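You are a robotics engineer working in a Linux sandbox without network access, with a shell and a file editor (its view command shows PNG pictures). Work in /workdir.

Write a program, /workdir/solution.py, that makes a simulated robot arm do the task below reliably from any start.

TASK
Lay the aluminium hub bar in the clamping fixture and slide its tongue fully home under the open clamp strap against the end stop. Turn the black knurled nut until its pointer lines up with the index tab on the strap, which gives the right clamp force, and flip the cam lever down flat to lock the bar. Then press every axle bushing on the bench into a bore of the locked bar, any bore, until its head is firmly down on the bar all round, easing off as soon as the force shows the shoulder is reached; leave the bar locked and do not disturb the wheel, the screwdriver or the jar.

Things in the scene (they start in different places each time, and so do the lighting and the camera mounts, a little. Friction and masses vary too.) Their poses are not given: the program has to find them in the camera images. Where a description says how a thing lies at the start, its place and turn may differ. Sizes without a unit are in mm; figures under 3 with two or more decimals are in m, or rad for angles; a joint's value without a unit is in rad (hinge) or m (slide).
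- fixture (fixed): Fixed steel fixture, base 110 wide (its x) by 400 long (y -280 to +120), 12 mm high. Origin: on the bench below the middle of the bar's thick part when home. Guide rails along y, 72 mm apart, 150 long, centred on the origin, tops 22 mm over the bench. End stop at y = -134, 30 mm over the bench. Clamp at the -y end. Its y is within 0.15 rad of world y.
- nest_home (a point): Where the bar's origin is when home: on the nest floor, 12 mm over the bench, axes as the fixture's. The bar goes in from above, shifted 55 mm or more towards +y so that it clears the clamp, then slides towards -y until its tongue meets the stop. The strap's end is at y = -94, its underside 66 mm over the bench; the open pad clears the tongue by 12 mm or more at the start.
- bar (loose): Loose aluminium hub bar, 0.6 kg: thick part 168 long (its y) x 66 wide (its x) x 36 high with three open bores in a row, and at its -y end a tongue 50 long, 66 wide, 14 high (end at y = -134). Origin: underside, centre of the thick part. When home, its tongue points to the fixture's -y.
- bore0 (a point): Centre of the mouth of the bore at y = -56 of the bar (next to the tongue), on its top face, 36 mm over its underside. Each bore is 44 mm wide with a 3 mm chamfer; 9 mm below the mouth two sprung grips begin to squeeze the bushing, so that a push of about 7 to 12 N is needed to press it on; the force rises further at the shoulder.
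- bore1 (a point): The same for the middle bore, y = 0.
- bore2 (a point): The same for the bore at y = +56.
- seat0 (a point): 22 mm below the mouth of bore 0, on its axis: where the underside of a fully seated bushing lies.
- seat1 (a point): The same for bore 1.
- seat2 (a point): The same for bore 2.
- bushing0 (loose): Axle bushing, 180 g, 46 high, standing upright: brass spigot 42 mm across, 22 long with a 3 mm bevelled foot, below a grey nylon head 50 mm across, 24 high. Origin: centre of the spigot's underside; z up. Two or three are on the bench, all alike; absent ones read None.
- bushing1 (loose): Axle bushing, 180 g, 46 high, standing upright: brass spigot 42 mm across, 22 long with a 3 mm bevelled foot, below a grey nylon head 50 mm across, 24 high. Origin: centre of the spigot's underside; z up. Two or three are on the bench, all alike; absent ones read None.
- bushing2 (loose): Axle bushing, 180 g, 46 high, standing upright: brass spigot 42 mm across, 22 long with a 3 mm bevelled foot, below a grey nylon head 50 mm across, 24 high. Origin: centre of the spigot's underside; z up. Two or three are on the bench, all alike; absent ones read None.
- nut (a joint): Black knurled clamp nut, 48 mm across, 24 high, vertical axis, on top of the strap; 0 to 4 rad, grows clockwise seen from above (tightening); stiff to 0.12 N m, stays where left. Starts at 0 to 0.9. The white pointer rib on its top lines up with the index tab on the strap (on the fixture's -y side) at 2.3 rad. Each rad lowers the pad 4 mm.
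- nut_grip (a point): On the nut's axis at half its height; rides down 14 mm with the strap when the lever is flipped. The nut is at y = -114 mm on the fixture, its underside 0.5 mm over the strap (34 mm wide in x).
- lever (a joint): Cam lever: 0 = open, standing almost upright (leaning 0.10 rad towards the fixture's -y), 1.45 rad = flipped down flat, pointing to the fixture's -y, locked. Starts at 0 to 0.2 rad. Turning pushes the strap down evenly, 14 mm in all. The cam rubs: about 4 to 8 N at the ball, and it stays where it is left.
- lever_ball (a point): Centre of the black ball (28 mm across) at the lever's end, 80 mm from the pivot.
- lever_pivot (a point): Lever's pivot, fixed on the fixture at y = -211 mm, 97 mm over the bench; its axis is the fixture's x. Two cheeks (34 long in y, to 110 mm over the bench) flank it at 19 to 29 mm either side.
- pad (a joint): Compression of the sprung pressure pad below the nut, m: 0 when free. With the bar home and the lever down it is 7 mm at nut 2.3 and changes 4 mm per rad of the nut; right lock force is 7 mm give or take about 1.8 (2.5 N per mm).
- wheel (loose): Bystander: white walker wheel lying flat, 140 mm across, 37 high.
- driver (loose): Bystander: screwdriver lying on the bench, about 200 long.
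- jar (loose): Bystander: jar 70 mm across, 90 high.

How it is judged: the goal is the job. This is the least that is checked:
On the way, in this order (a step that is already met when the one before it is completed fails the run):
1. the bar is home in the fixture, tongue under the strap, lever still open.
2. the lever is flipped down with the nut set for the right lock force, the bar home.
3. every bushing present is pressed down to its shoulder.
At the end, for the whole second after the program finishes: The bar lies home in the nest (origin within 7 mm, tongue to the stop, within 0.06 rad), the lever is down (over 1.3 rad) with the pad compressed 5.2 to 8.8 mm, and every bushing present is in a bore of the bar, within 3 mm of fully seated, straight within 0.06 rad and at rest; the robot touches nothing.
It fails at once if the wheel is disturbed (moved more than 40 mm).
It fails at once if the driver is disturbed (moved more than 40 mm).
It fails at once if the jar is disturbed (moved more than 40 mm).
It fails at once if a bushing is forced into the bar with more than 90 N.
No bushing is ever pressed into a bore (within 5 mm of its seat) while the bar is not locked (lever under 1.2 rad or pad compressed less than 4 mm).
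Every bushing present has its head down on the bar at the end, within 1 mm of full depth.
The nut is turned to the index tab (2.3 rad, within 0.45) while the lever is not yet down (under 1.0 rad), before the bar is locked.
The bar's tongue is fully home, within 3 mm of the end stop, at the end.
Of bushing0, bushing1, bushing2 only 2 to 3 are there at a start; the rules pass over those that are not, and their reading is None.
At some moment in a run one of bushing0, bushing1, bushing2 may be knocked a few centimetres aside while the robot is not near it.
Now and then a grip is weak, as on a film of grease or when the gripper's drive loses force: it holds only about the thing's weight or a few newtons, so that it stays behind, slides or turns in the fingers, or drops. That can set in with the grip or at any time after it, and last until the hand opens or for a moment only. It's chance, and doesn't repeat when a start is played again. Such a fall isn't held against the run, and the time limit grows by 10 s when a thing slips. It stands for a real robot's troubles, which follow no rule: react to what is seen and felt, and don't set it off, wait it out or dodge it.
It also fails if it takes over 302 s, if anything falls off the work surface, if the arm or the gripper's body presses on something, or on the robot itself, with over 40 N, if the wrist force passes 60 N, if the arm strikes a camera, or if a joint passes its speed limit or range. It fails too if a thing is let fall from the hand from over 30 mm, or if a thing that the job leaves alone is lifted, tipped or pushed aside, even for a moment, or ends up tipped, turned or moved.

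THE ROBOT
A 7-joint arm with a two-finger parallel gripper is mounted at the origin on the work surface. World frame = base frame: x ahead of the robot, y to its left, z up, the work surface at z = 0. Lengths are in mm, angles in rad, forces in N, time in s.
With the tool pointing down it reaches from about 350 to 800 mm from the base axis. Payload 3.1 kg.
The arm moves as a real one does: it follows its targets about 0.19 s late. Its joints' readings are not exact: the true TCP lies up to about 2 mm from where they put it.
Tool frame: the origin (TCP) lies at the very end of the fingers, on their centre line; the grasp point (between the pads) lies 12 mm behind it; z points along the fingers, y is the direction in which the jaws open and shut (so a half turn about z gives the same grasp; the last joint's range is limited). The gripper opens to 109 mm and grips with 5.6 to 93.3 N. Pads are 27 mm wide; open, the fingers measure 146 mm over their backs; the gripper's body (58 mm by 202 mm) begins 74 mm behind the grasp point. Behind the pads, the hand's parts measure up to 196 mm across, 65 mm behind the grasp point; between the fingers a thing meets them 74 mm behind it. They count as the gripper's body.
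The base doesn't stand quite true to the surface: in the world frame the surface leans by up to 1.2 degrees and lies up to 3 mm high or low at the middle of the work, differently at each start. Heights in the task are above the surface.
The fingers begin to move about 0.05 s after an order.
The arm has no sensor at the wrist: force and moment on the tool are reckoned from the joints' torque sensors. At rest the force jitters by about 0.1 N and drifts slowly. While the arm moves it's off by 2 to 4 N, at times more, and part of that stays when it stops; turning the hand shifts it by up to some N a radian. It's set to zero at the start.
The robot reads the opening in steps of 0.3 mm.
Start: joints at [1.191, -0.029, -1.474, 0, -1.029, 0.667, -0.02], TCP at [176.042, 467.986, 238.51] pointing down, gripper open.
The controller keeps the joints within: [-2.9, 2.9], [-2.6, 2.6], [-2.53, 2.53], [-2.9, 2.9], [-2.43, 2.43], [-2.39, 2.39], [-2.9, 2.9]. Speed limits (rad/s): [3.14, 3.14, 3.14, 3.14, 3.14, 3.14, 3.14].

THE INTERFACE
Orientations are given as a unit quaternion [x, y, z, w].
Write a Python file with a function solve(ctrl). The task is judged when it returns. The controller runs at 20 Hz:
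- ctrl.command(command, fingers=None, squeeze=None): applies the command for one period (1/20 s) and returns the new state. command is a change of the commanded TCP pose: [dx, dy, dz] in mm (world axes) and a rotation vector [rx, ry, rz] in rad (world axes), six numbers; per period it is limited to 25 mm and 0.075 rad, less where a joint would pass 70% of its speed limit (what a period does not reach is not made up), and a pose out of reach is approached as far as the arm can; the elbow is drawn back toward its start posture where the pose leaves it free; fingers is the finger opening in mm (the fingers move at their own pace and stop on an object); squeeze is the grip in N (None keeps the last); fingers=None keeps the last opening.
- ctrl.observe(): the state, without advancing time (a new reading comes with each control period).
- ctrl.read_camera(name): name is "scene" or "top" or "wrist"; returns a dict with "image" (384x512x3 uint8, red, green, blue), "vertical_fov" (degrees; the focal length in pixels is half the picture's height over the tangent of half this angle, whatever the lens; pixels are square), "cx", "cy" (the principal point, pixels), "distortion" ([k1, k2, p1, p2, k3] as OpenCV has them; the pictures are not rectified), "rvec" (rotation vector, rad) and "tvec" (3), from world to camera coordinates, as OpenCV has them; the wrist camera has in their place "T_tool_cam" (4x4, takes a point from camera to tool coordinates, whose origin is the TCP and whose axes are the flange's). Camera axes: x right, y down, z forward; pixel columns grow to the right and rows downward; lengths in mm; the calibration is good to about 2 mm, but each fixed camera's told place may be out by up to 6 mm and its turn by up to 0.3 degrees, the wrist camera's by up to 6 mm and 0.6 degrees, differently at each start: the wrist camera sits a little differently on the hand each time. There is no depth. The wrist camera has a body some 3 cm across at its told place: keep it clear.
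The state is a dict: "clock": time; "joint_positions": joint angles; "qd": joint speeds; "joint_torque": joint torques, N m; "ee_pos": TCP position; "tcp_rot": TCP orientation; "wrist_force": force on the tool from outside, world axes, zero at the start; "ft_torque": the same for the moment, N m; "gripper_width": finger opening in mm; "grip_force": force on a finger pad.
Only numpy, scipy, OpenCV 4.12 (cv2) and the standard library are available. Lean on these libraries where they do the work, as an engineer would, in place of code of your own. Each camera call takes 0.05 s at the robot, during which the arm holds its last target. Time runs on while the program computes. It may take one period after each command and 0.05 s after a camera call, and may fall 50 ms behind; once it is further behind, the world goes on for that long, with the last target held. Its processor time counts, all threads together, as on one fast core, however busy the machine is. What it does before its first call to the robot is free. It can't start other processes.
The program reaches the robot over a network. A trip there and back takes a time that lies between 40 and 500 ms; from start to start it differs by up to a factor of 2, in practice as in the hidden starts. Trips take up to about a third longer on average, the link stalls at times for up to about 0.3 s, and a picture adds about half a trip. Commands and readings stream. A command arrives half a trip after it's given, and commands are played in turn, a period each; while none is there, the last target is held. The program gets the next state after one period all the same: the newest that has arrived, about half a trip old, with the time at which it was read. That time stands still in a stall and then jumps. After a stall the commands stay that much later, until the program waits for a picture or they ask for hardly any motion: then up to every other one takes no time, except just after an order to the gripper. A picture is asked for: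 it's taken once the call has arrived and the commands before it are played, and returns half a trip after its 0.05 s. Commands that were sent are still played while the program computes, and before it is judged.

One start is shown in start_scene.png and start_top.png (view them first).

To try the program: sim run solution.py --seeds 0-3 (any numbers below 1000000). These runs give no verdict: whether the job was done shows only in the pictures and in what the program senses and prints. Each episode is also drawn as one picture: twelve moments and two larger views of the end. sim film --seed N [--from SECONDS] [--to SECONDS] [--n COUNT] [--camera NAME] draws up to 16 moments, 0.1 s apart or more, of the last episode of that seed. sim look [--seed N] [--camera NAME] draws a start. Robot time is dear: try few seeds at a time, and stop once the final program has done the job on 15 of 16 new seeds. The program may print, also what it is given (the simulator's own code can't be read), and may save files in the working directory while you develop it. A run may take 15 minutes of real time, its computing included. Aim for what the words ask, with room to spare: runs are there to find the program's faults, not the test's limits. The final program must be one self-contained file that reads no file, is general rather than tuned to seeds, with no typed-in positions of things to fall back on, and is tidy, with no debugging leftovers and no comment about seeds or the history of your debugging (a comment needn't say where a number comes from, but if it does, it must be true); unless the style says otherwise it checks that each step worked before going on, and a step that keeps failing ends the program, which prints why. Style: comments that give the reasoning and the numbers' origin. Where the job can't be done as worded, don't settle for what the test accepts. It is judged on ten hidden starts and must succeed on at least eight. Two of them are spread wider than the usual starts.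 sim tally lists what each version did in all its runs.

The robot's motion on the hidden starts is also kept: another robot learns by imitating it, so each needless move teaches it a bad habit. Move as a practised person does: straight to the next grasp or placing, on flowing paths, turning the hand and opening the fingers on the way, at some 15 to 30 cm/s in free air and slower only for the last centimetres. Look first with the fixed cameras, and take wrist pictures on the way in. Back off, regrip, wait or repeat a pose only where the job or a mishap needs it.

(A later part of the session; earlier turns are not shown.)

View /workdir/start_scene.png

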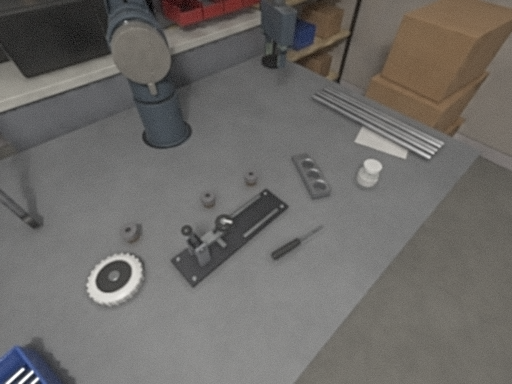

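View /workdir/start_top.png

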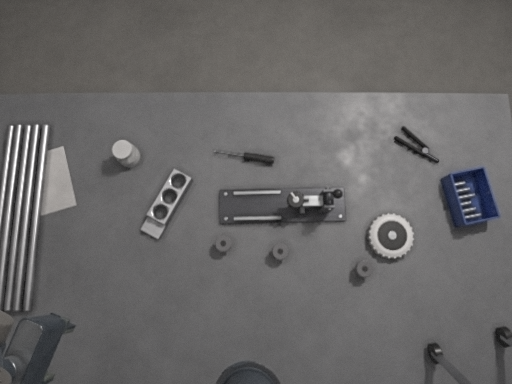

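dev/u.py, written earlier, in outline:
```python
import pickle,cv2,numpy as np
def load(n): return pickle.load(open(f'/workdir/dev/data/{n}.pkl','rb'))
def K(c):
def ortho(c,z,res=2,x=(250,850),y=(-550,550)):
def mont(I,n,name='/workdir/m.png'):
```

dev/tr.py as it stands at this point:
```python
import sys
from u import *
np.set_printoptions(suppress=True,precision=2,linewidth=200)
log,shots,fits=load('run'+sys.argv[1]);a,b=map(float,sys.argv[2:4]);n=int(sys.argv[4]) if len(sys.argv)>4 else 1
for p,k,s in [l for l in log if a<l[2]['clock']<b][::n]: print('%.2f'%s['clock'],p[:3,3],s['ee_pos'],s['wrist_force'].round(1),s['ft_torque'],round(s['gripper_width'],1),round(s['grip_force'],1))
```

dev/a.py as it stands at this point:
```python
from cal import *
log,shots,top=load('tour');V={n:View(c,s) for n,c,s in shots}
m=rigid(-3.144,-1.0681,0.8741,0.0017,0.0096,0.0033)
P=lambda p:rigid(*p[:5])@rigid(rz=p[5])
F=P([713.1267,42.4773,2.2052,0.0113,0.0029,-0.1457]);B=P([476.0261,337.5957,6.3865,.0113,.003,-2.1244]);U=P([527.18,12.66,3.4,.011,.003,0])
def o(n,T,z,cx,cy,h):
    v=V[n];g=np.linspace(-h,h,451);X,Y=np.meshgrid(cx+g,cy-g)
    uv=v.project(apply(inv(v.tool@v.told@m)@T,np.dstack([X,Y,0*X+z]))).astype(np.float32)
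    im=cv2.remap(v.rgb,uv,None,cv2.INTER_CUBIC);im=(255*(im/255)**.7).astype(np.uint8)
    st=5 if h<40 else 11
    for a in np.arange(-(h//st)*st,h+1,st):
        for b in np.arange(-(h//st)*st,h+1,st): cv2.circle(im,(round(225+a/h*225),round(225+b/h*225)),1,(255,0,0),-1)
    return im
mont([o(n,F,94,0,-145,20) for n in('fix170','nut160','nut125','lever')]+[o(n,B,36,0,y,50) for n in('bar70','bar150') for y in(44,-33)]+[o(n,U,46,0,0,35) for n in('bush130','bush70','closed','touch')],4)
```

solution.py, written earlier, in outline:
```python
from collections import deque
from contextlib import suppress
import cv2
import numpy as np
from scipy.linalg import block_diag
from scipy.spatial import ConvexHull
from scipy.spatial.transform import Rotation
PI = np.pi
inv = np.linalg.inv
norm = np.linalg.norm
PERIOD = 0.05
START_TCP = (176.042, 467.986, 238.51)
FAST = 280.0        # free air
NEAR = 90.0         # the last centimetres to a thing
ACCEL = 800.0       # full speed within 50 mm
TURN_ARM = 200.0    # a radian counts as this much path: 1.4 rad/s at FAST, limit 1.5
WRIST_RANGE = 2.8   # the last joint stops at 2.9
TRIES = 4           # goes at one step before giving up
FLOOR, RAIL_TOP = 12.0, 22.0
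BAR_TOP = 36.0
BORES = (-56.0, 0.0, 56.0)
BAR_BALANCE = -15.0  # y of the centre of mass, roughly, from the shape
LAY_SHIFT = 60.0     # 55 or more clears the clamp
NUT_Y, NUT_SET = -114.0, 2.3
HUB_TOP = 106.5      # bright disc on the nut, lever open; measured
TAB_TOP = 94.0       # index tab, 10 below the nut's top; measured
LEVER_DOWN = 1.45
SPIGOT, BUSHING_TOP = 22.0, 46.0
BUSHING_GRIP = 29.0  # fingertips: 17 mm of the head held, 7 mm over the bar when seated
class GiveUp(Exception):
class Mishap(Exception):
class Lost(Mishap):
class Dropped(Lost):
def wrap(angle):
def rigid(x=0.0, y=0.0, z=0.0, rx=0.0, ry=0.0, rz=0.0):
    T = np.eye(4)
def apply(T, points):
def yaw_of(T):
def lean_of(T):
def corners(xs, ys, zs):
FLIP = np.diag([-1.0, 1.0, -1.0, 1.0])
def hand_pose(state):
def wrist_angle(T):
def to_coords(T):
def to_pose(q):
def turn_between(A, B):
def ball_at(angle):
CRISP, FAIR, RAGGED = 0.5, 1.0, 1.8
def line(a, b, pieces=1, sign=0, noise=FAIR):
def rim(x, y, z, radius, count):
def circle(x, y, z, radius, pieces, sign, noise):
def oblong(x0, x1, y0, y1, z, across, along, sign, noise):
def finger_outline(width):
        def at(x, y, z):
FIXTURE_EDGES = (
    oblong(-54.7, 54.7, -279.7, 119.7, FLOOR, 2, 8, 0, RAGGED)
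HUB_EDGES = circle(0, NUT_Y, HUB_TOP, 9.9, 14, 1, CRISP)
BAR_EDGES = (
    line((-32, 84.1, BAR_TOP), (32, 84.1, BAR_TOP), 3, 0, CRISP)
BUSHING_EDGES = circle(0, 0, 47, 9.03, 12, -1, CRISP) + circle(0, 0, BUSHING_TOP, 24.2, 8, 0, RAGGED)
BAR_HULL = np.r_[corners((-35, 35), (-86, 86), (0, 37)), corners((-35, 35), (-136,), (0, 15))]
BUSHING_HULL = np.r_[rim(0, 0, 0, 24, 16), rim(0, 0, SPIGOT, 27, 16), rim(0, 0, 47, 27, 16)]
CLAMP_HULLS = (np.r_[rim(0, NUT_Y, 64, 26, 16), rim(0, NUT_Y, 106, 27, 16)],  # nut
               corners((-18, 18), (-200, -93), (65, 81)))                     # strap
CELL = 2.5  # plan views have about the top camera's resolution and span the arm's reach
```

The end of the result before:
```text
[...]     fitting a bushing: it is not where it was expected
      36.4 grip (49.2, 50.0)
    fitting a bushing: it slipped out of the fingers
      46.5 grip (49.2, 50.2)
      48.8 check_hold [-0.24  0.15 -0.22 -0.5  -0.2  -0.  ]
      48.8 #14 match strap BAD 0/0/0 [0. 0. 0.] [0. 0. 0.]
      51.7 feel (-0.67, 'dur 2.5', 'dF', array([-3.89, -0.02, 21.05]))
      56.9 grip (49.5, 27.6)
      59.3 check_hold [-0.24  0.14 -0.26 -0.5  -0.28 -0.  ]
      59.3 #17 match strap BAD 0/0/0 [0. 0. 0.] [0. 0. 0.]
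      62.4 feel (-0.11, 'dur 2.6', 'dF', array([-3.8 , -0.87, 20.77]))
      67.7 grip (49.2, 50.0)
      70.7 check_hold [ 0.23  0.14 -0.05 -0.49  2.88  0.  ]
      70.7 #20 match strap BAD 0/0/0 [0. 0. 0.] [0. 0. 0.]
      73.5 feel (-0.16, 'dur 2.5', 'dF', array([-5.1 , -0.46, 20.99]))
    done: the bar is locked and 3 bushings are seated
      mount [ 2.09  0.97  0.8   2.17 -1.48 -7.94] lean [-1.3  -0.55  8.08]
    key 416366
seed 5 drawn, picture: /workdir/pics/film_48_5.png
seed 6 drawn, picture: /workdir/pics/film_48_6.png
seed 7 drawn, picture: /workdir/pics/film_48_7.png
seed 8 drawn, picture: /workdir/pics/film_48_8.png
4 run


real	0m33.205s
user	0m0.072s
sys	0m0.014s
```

```bash
cd /workdir/dev; cat > pick.py <<'E'
import sys;sys.path.insert(0,'/workdir')
from u import *
import solution as S
I=[];k=2 if len(sys.argv)<=7 else 1
for a in sys.argv[1:]:
    r,i=a.split(':');i=int(i);log,shots,fits=load('run'+r)
    n,c,s=shots[i];im=cv2.resize(S.View(c,None).colour.astype(np.uint8),None,fx=k,fy=k)
    for f in fits:
        if f[0]==i:
            for p,u,v,e in zip(*f[2:6]):
                if v:
                    for q in p[::2]: cv2.circle(im,tuple((((q+.5)*k-.5)*16).astype(int)),10,(0,255,0) if u and abs(e)<1 else (255,0,0) if u else (0,0,255),-1,cv2.LINE_AA,4)
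    im=im[32*k:-80*k,32*k:-32*k].copy();cv2.putText(im,a+' %.1f'%s['clock'],(5,15),0,.5,(255,255,0));I.append(im)
mont(I,2 if k==2 else 4 if len(I)>9 else 3)
E
python3 pick.py 3:4 3:3 7:3 5:12 8:8 8:0; python3 tr.py 3 10.8 13.4 2; python3 tr.py 3 16.9 18 1
```

View /workdir/m.png

```text
10.83 [629.77   1.71  27.84] [629.82   1.73  32.5 ] [-2.  -2.1 -7.7] [-0.14  0.11  0.07] 65.7 59.9
10.92 [629.76   1.71  26.95] [629.91   1.75  31.3 ] [-1.7 -2.3 -7.6] [-0.15  0.09  0.06] 65.7 59.9
11.03 [629.76   1.71  26.65] [629.8    1.75  29.57] [-0.9 -2.9 -9. ] [-0.24  0.06  0.  ] 65.7 59.9
11.08 [629.76   1.71  26.35] [629.78   1.74  28.84] [-0.6 -2.6 -7.6] [-0.13  0.01  0.  ] 65.7 59.9
11.23 [629.76   1.71  26.05] [630.51   1.82  28.24] [-2.4 -3.4 -3.2] [0.16 0.14 0.11] 65.7 59.9
11.33 [629.76   1.71  25.75] [630.64   1.78  27.95] [-2.8 -3.  -2.1] [0.28 0.18 0.13] 65.7 59.9
11.43 [629.76   1.71  25.45] [630.66   1.7   27.72] [-3.8 -3.5  0.3] [0.32 0.27 0.19] 65.7 59.9
11.53 [629.76   1.71  25.15] [630.82   1.72  27.33] [-3.6 -3.4  0.9] [0.3  0.18 0.16] 65.7 59.9
11.61 [629.76   1.71  24.85] [630.81   1.67  27.06] [-3.9 -2.6  2.9] [0.4  0.25 0.15] 65.7 59.9
11.73 [629.77   1.71  27.55] [630.81   1.65  27.01] [-4.9 -3.2  7.6] [0.35 0.32 0.16] 65.7 59.9
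11.82 [629.81  -2.3   27.56] [630.81   1.64  27.  ] [-5.5 -3.1  9.1] [0.37 0.41 0.16] 65.7 59.9
11.92 [629.91 -11.22  27.58] [630.81   1.64  27.01] [-5.7 -3.1 10. ] [0.36 0.46 0.15] 65.7 59.9
12.03 [630.02 -20.21  27.6 ] [630.82   1.62  27.  ] [-6.  -0.9  9.7] [0.75 0.44 0.17] 65.7 59.9
12.12 [630.12 -29.21  27.62] [631.62   0.41  26.95] [-1.7  2.3  6.2] [ 1.22 -0.26  0.13] 65.7 59.9
12.21 [630.22 -38.21  27.64] [631.67  -5.36  26.94] [-2.6  1.7  3.6] [ 1.03 -0.21  0.16] 65.7 59.9
12.32 [630.32 -47.21  27.66] [631.55 -14.54  26.92] [-1.4  0.5 -0.4] [ 0.85 -0.22  0.12] 65.7 59.9
12.43 [630.41 -54.94  27.68] [630.6  -25.51  26.95] [-1.7  1.2 -3. ] [ 0.79 -0.1   0.1 ] 65.7 59.9
12.53 [630.43 -56.28  27.68] [630.13 -34.26  27.01] [-1.2  1.6 -2.5] [ 0.8  -0.11  0.09] 65.7 59.9
12.63 [630.43 -56.28  27.68] [629.99 -44.25  27.07] [-1.2 -0.5 -4.1] [ 0.58 -0.09  0.07] 65.7 59.9
12.73 [630.43 -56.28  27.68] [629.77 -44.59  26.92] [-1.1 22.5 -3.2] [ 5.47 -0.32  0.31] 65.7 59.9
12.83 [630.28 -43.53  27.65] [629.75 -44.59  26.93] [-1.7 29.5 -1.6] [ 6.68 -0.32  0.22] 65.7 59.9
12.93 [630.28 -43.53  27.65] [629.75 -44.59  26.94] [-1.6 31.5 -2.1] [ 7.02 -0.32  0.13] 65.7 59.9
12.99 [630.28 -43.53  27.65] [629.75 -44.58  26.95] [-1.5 32.3 -2.3] [ 7.13 -0.33  0.11] 65.7 59.9
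13.12 [630.28 -43.53  27.65] [629.79 -44.52  26.94] [-2.3 10.6 -2.1] [ 2.82 -0.1   0.28] 65.7 59.9
13.22 [630.28 -43.53  27.65] [629.79 -44.54  26.94] [-1.6  3.3 -2.3] [ 1.44 -0.09  0.29] 65.7 59.9
13.32 [630.28 -43.53  27.65] [629.83 -44.5   26.94] [-1.9  2.3 -3. ] [ 1.16 -0.05  0.34] 65.7 59.9
16.93 [629.92 -44.17  32.84] [630.76 -44.22  33.99] [-2.7 -1.8 -0.8] [-0.18  0.2   0.1 ] 81.7 0.0
16.97 [629.92 -44.17  32.84] [630.61 -44.22  33.78] [-2.4 -1.2 -0.6] [-0.11  0.17  0.09] 76.3 0.0
17.04 [629.92 -44.17  32.84] [629.98 -44.21  33.48] [-2.3 -2.2 -1.1] [-0.16  0.41  0.01] 65.7 60.0
17.08 [629.95 -45.2   32.84] [630.01 -44.22  33.46] [-2.2 -2.1  2.2] [-0.18  0.45 -0.01] 65.7 60.0
17.12 [630.06 -48.17  32.85] [630.02 -44.22  33.48] [-2.1 -2.4  2.1] [-0.2   0.42 -0.01] 65.7 60.0
17.18 [630.2  -52.5   32.86] [630.02 -44.2   33.46] [-2.2 -2.   2.9] [-0.16  0.44 -0.  ] 65.7 60.0
17.23 [630.3  -55.41  32.87] [630.   -44.21  33.44] [-2.2 -2.1  3.7] [-0.16  0.45 -0.01] 65.7 60.0
17.28 [630.34 -56.36  32.87] [630.03 -44.22  33.46] [-2.7 -1.9  4.3] [-0.13  0.51 -0.04] 65.7 60.0
17.34 [630.34 -56.36  32.87] [630.06 -44.26  33.47] [-3.1  1.6  6.1] [ 0.54  0.56 -0.05] 65.7 60.0
17.39 [630.34 -56.36  32.87] [630.05 -44.29  33.45] [-3.7  8.5  9. ] [ 2.01  0.58 -0.03] 65.7 60.0
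17.44 [630.34 -56.36  32.87] [630.03 -44.35  33.44] [-3.9 14.9 10.8] [ 3.39  0.58 -0.02] 65.7 60.0
17.46 [630.19 -43.85  32.83] [630.   -44.36  33.42] [-4.  17.  10.8] [3.86 0.59 0.  ] 65.7 60.0
17.53 [630.19 -43.85  32.83] [630.02 -44.39  33.46] [-4.9 24.9 11.2] [5.45 0.62 0.06] 65.7 60.1
17.59 [630.19 -43.85  32.83] [629.93 -44.39  33.44] [-4.7 28.2 12.3] [6.12 0.51 0.07] 65.7 60.1
17.62 [630.19 -43.85  32.83] [629.91 -44.41  33.44] [-5.1 28.9 12.4] [6.3  0.51 0.07] 65.7 60.1
17.68 [630.19 -43.85  32.83] [629.9  -44.41  33.44] [-5.1 28.5 13. ] [6.21 0.51 0.13] 65.7 60.1
17.73 [630.19 -43.85  32.83] [629.94 -44.36  33.45] [-5.8 16.7 12.4] [3.58 0.73 0.24] 65.7 60.1
17.78 [630.19 -43.85  32.83] [630.13 -44.28  33.44] [-5.9  9.6 11.2] [2.1  0.77 0.12] 65.7 60.1
17.83 [630.19 -43.85  32.83] [630.2  -44.25  33.45] [-5.4  5.5 12.1] [1.27 0.7  0.08] 65.7 60.1
17.88 [630.19 -43.85  32.83] [630.3  -44.23  33.46] [-5.3  3.9 11.2] [0.9  0.66 0.1 ] 65.7 60.1
17.94 [630.19 -43.85  32.83] [630.41 -44.21  33.45] [-5.1  2.3 11.6] [0.62 0.67 0.08] 65.7 60.1
17.99 [630.19 -43.85  32.83] [630.44 -44.2   33.45] [-5.2  1.7 11.6] [0.53 0.71 0.1 ] 65.7 60.1
```

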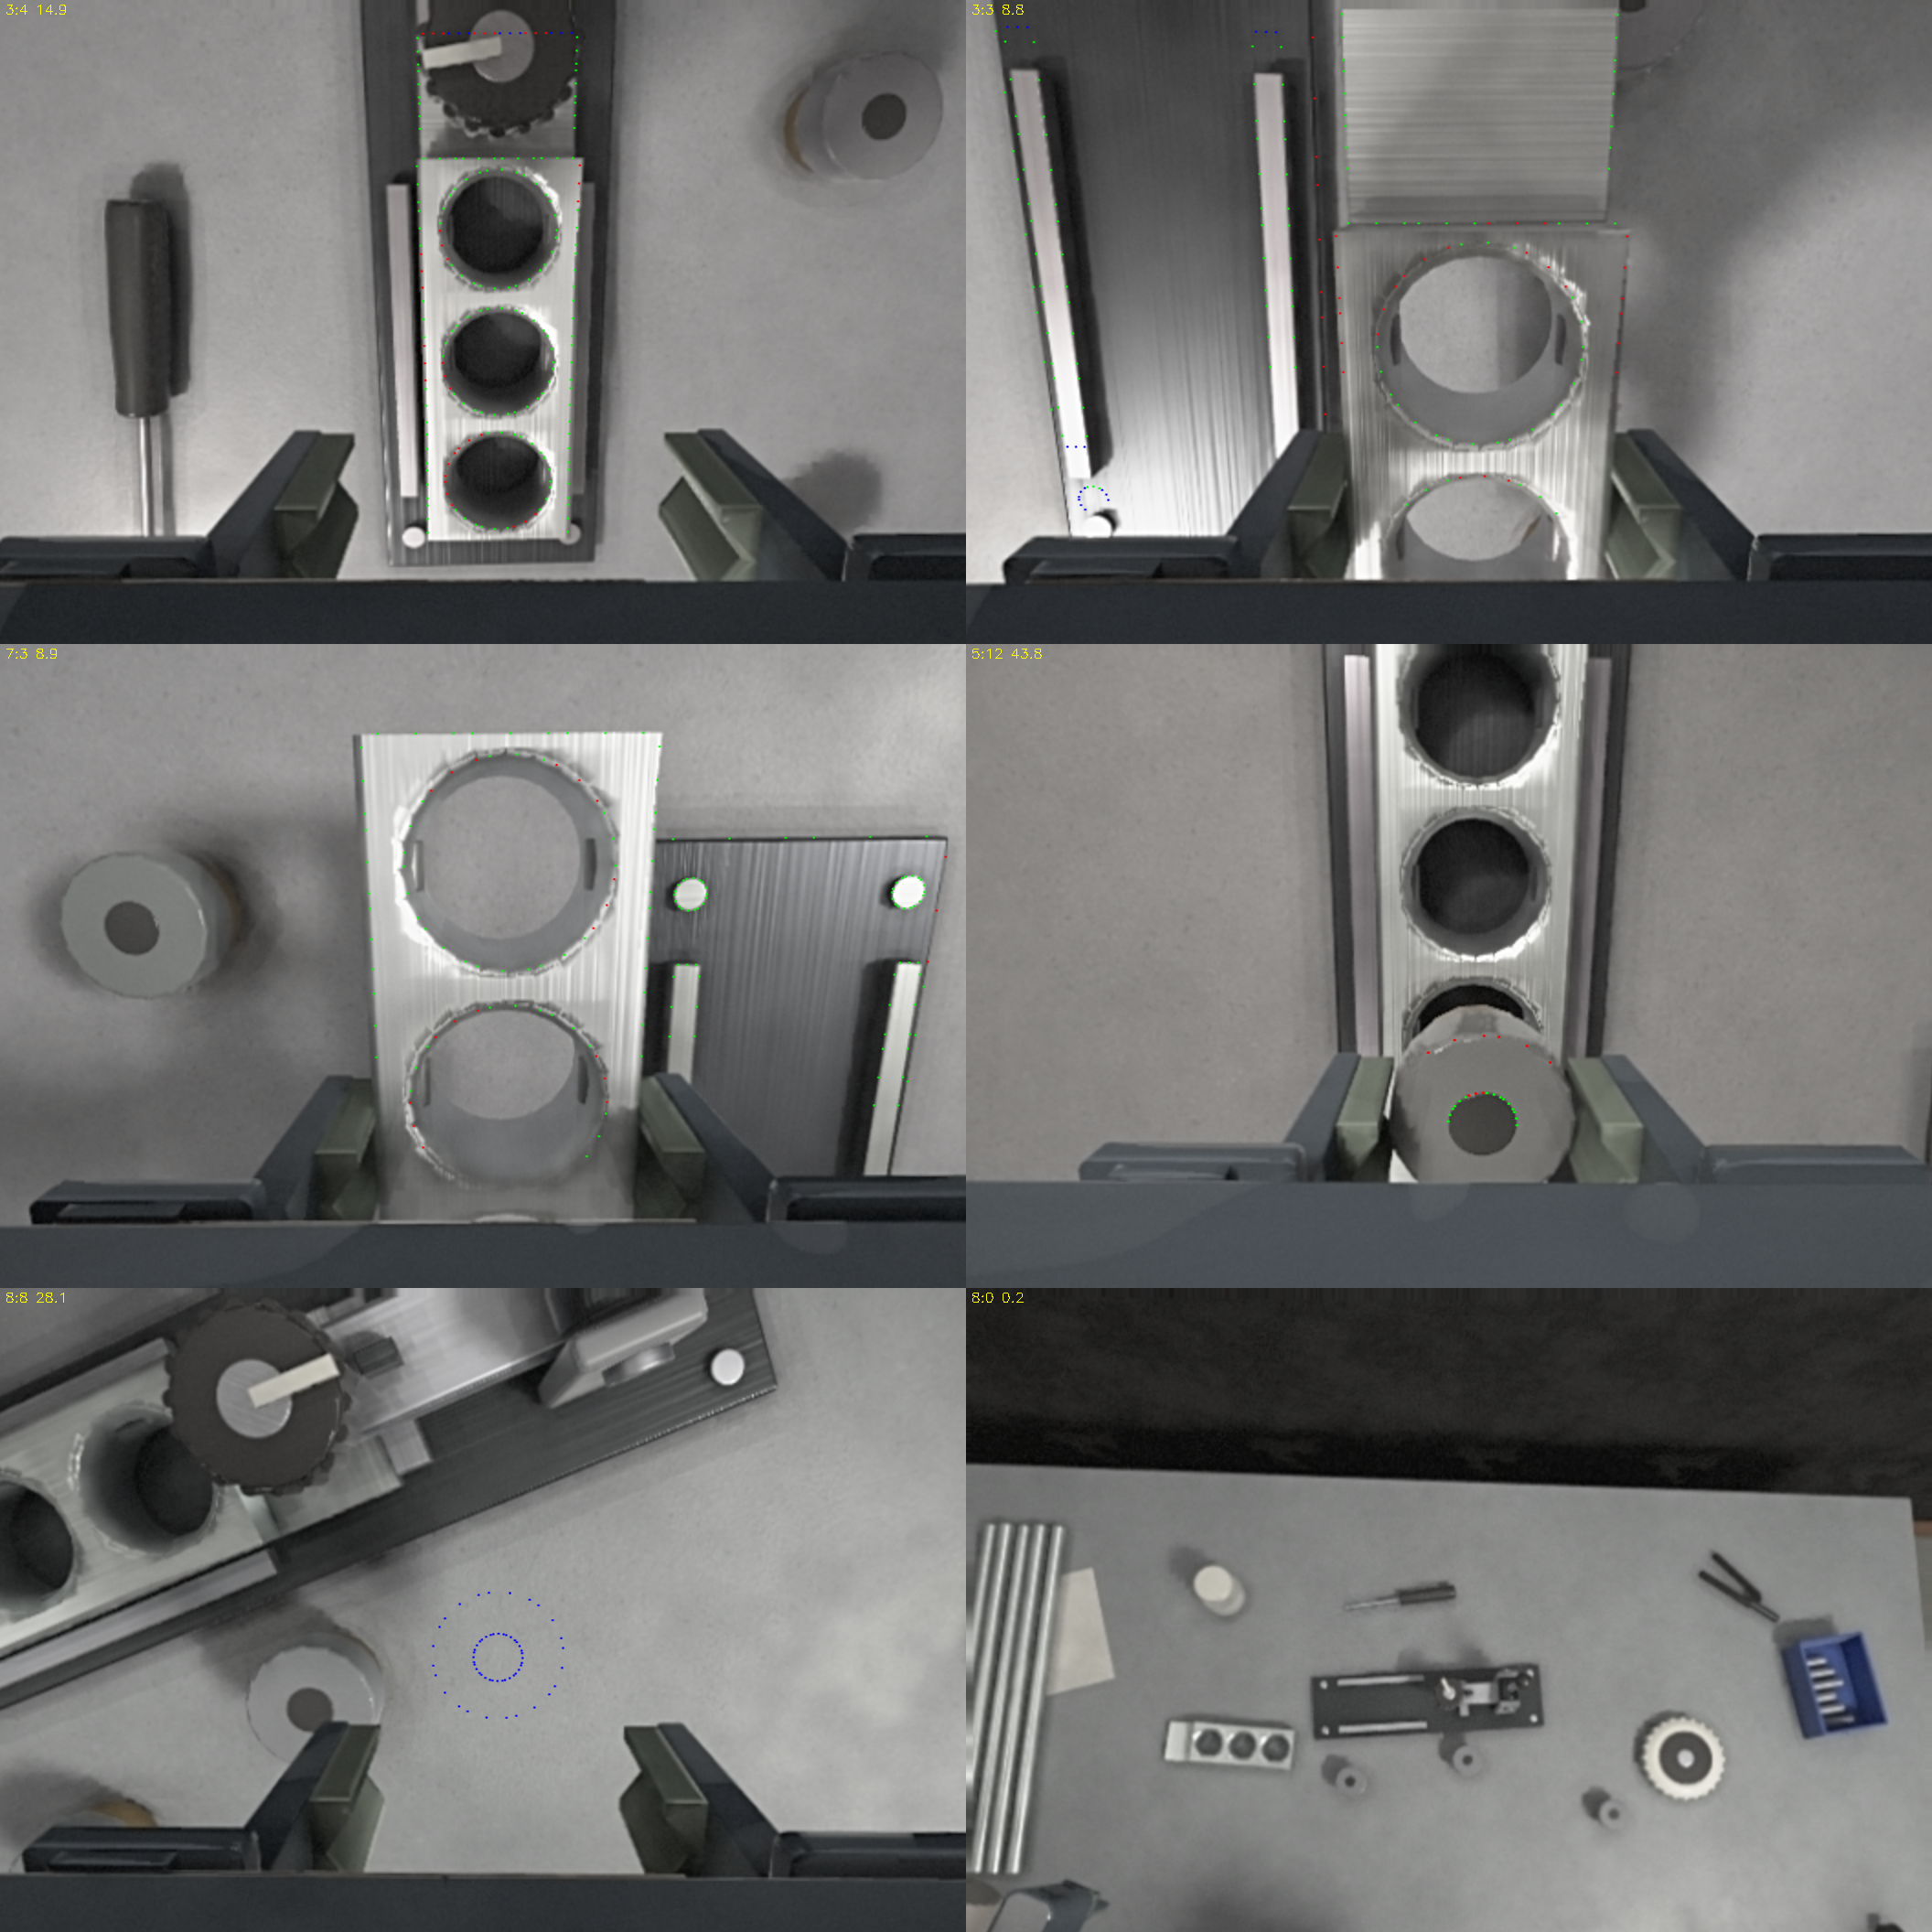

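```bash
cd /workdir/dev; cat > a.py <<'E'
import sys;sys.path.insert(0,'/workdir')
from u import *
from solution import *
np.set_printoptions(suppress=True,precision=2,linewidth=220)
I=[]
for r in (0,1,2,4,5,6,7,8,25,26,27):
    log,shots,fits=load(f'run{r}');m=fits[-1][8];n,c,s=shots[1];v=View(c,FLIP@c['T_tool_cam']@rigid(*m))
    p=v.grey[300:400,290:330].mean(1);g=np.diff(p);row=300.5+np.argmin(g)
    d=v.pose[:3,:3]@inv(v.K)@[310,row,1];o=v.pose[:3,3]
    print(r,m[:3],row,v.project([29.5,0,86]),[round((o+d*(z-o[2])/d[2])[0],2) for z in (86,100,115,130)]);I.append(cv2.resize(v.colour[290:390,200:400].astype(np.uint8),None,fx=2,fy=2))
mont(I,4)
E
python3 a.py
```

```text
0 [-2.5  -1.    0.36] 358.5 [330.78 333.54] [np.float64(21.72), np.float64(31.3), np.float64(41.57), np.float64(51.84)]
1 [ 3.75  0.38 -0.17] 353.5 [309.27 328.97] [np.float64(21.81), np.float64(31.1), np.float64(41.06), np.float64(51.02)]
2 [-0.87 -1.35 -2.51] 359.5 [326.04 332.4 ] [np.float64(20.71), np.float64(30.34), np.float64(40.66), np.float64(50.97)]
4 [-0.62  4.64 -3.4 ] 331.5 [323.69 309.81] [np.float64(22.61), np.float64(30.88), np.float64(39.75), np.float64(48.61)]
5 [-1.59  7.29 -1.52] 325.5 [328.45 302.08] [np.float64(22.18), np.float64(30.16), np.float64(38.7), np.float64(47.25)]
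6 [-2.19  1.24  4.6 ] 353.5 [332.47 329.64] [np.float64(22.38), np.float64(31.71), np.float64(41.7), np.float64(51.7)]
7 [1.95 2.09 1.31] 347.5 [317.64 323.75] [np.float64(22.2), np.float64(31.21), np.float64(40.87), np.float64(50.52)]
8 [2.09 0.97 0.8 ] 354.5 [316.3  327.27] [np.float64(21.01), np.float64(30.38), np.float64(40.42), np.float64(50.46)]
25 [ 3.04 -0.53 -0.06] 354.5 [310.46 330.05] [np.float64(21.8), np.float64(31.26), np.float64(41.4), np.float64(51.55)]
26 [ 0.2  -1.91 -0.02] 361.5 [320.17 337.69] [np.float64(21.98), np.float64(31.67), np.float64(42.04), np.float64(52.42)]
27 [-2.88  2.46 -1.64] 340.5 [335.09 317.01] [np.float64(22.03), np.float64(30.84), np.float64(40.29), np.float64(49.73)]
```

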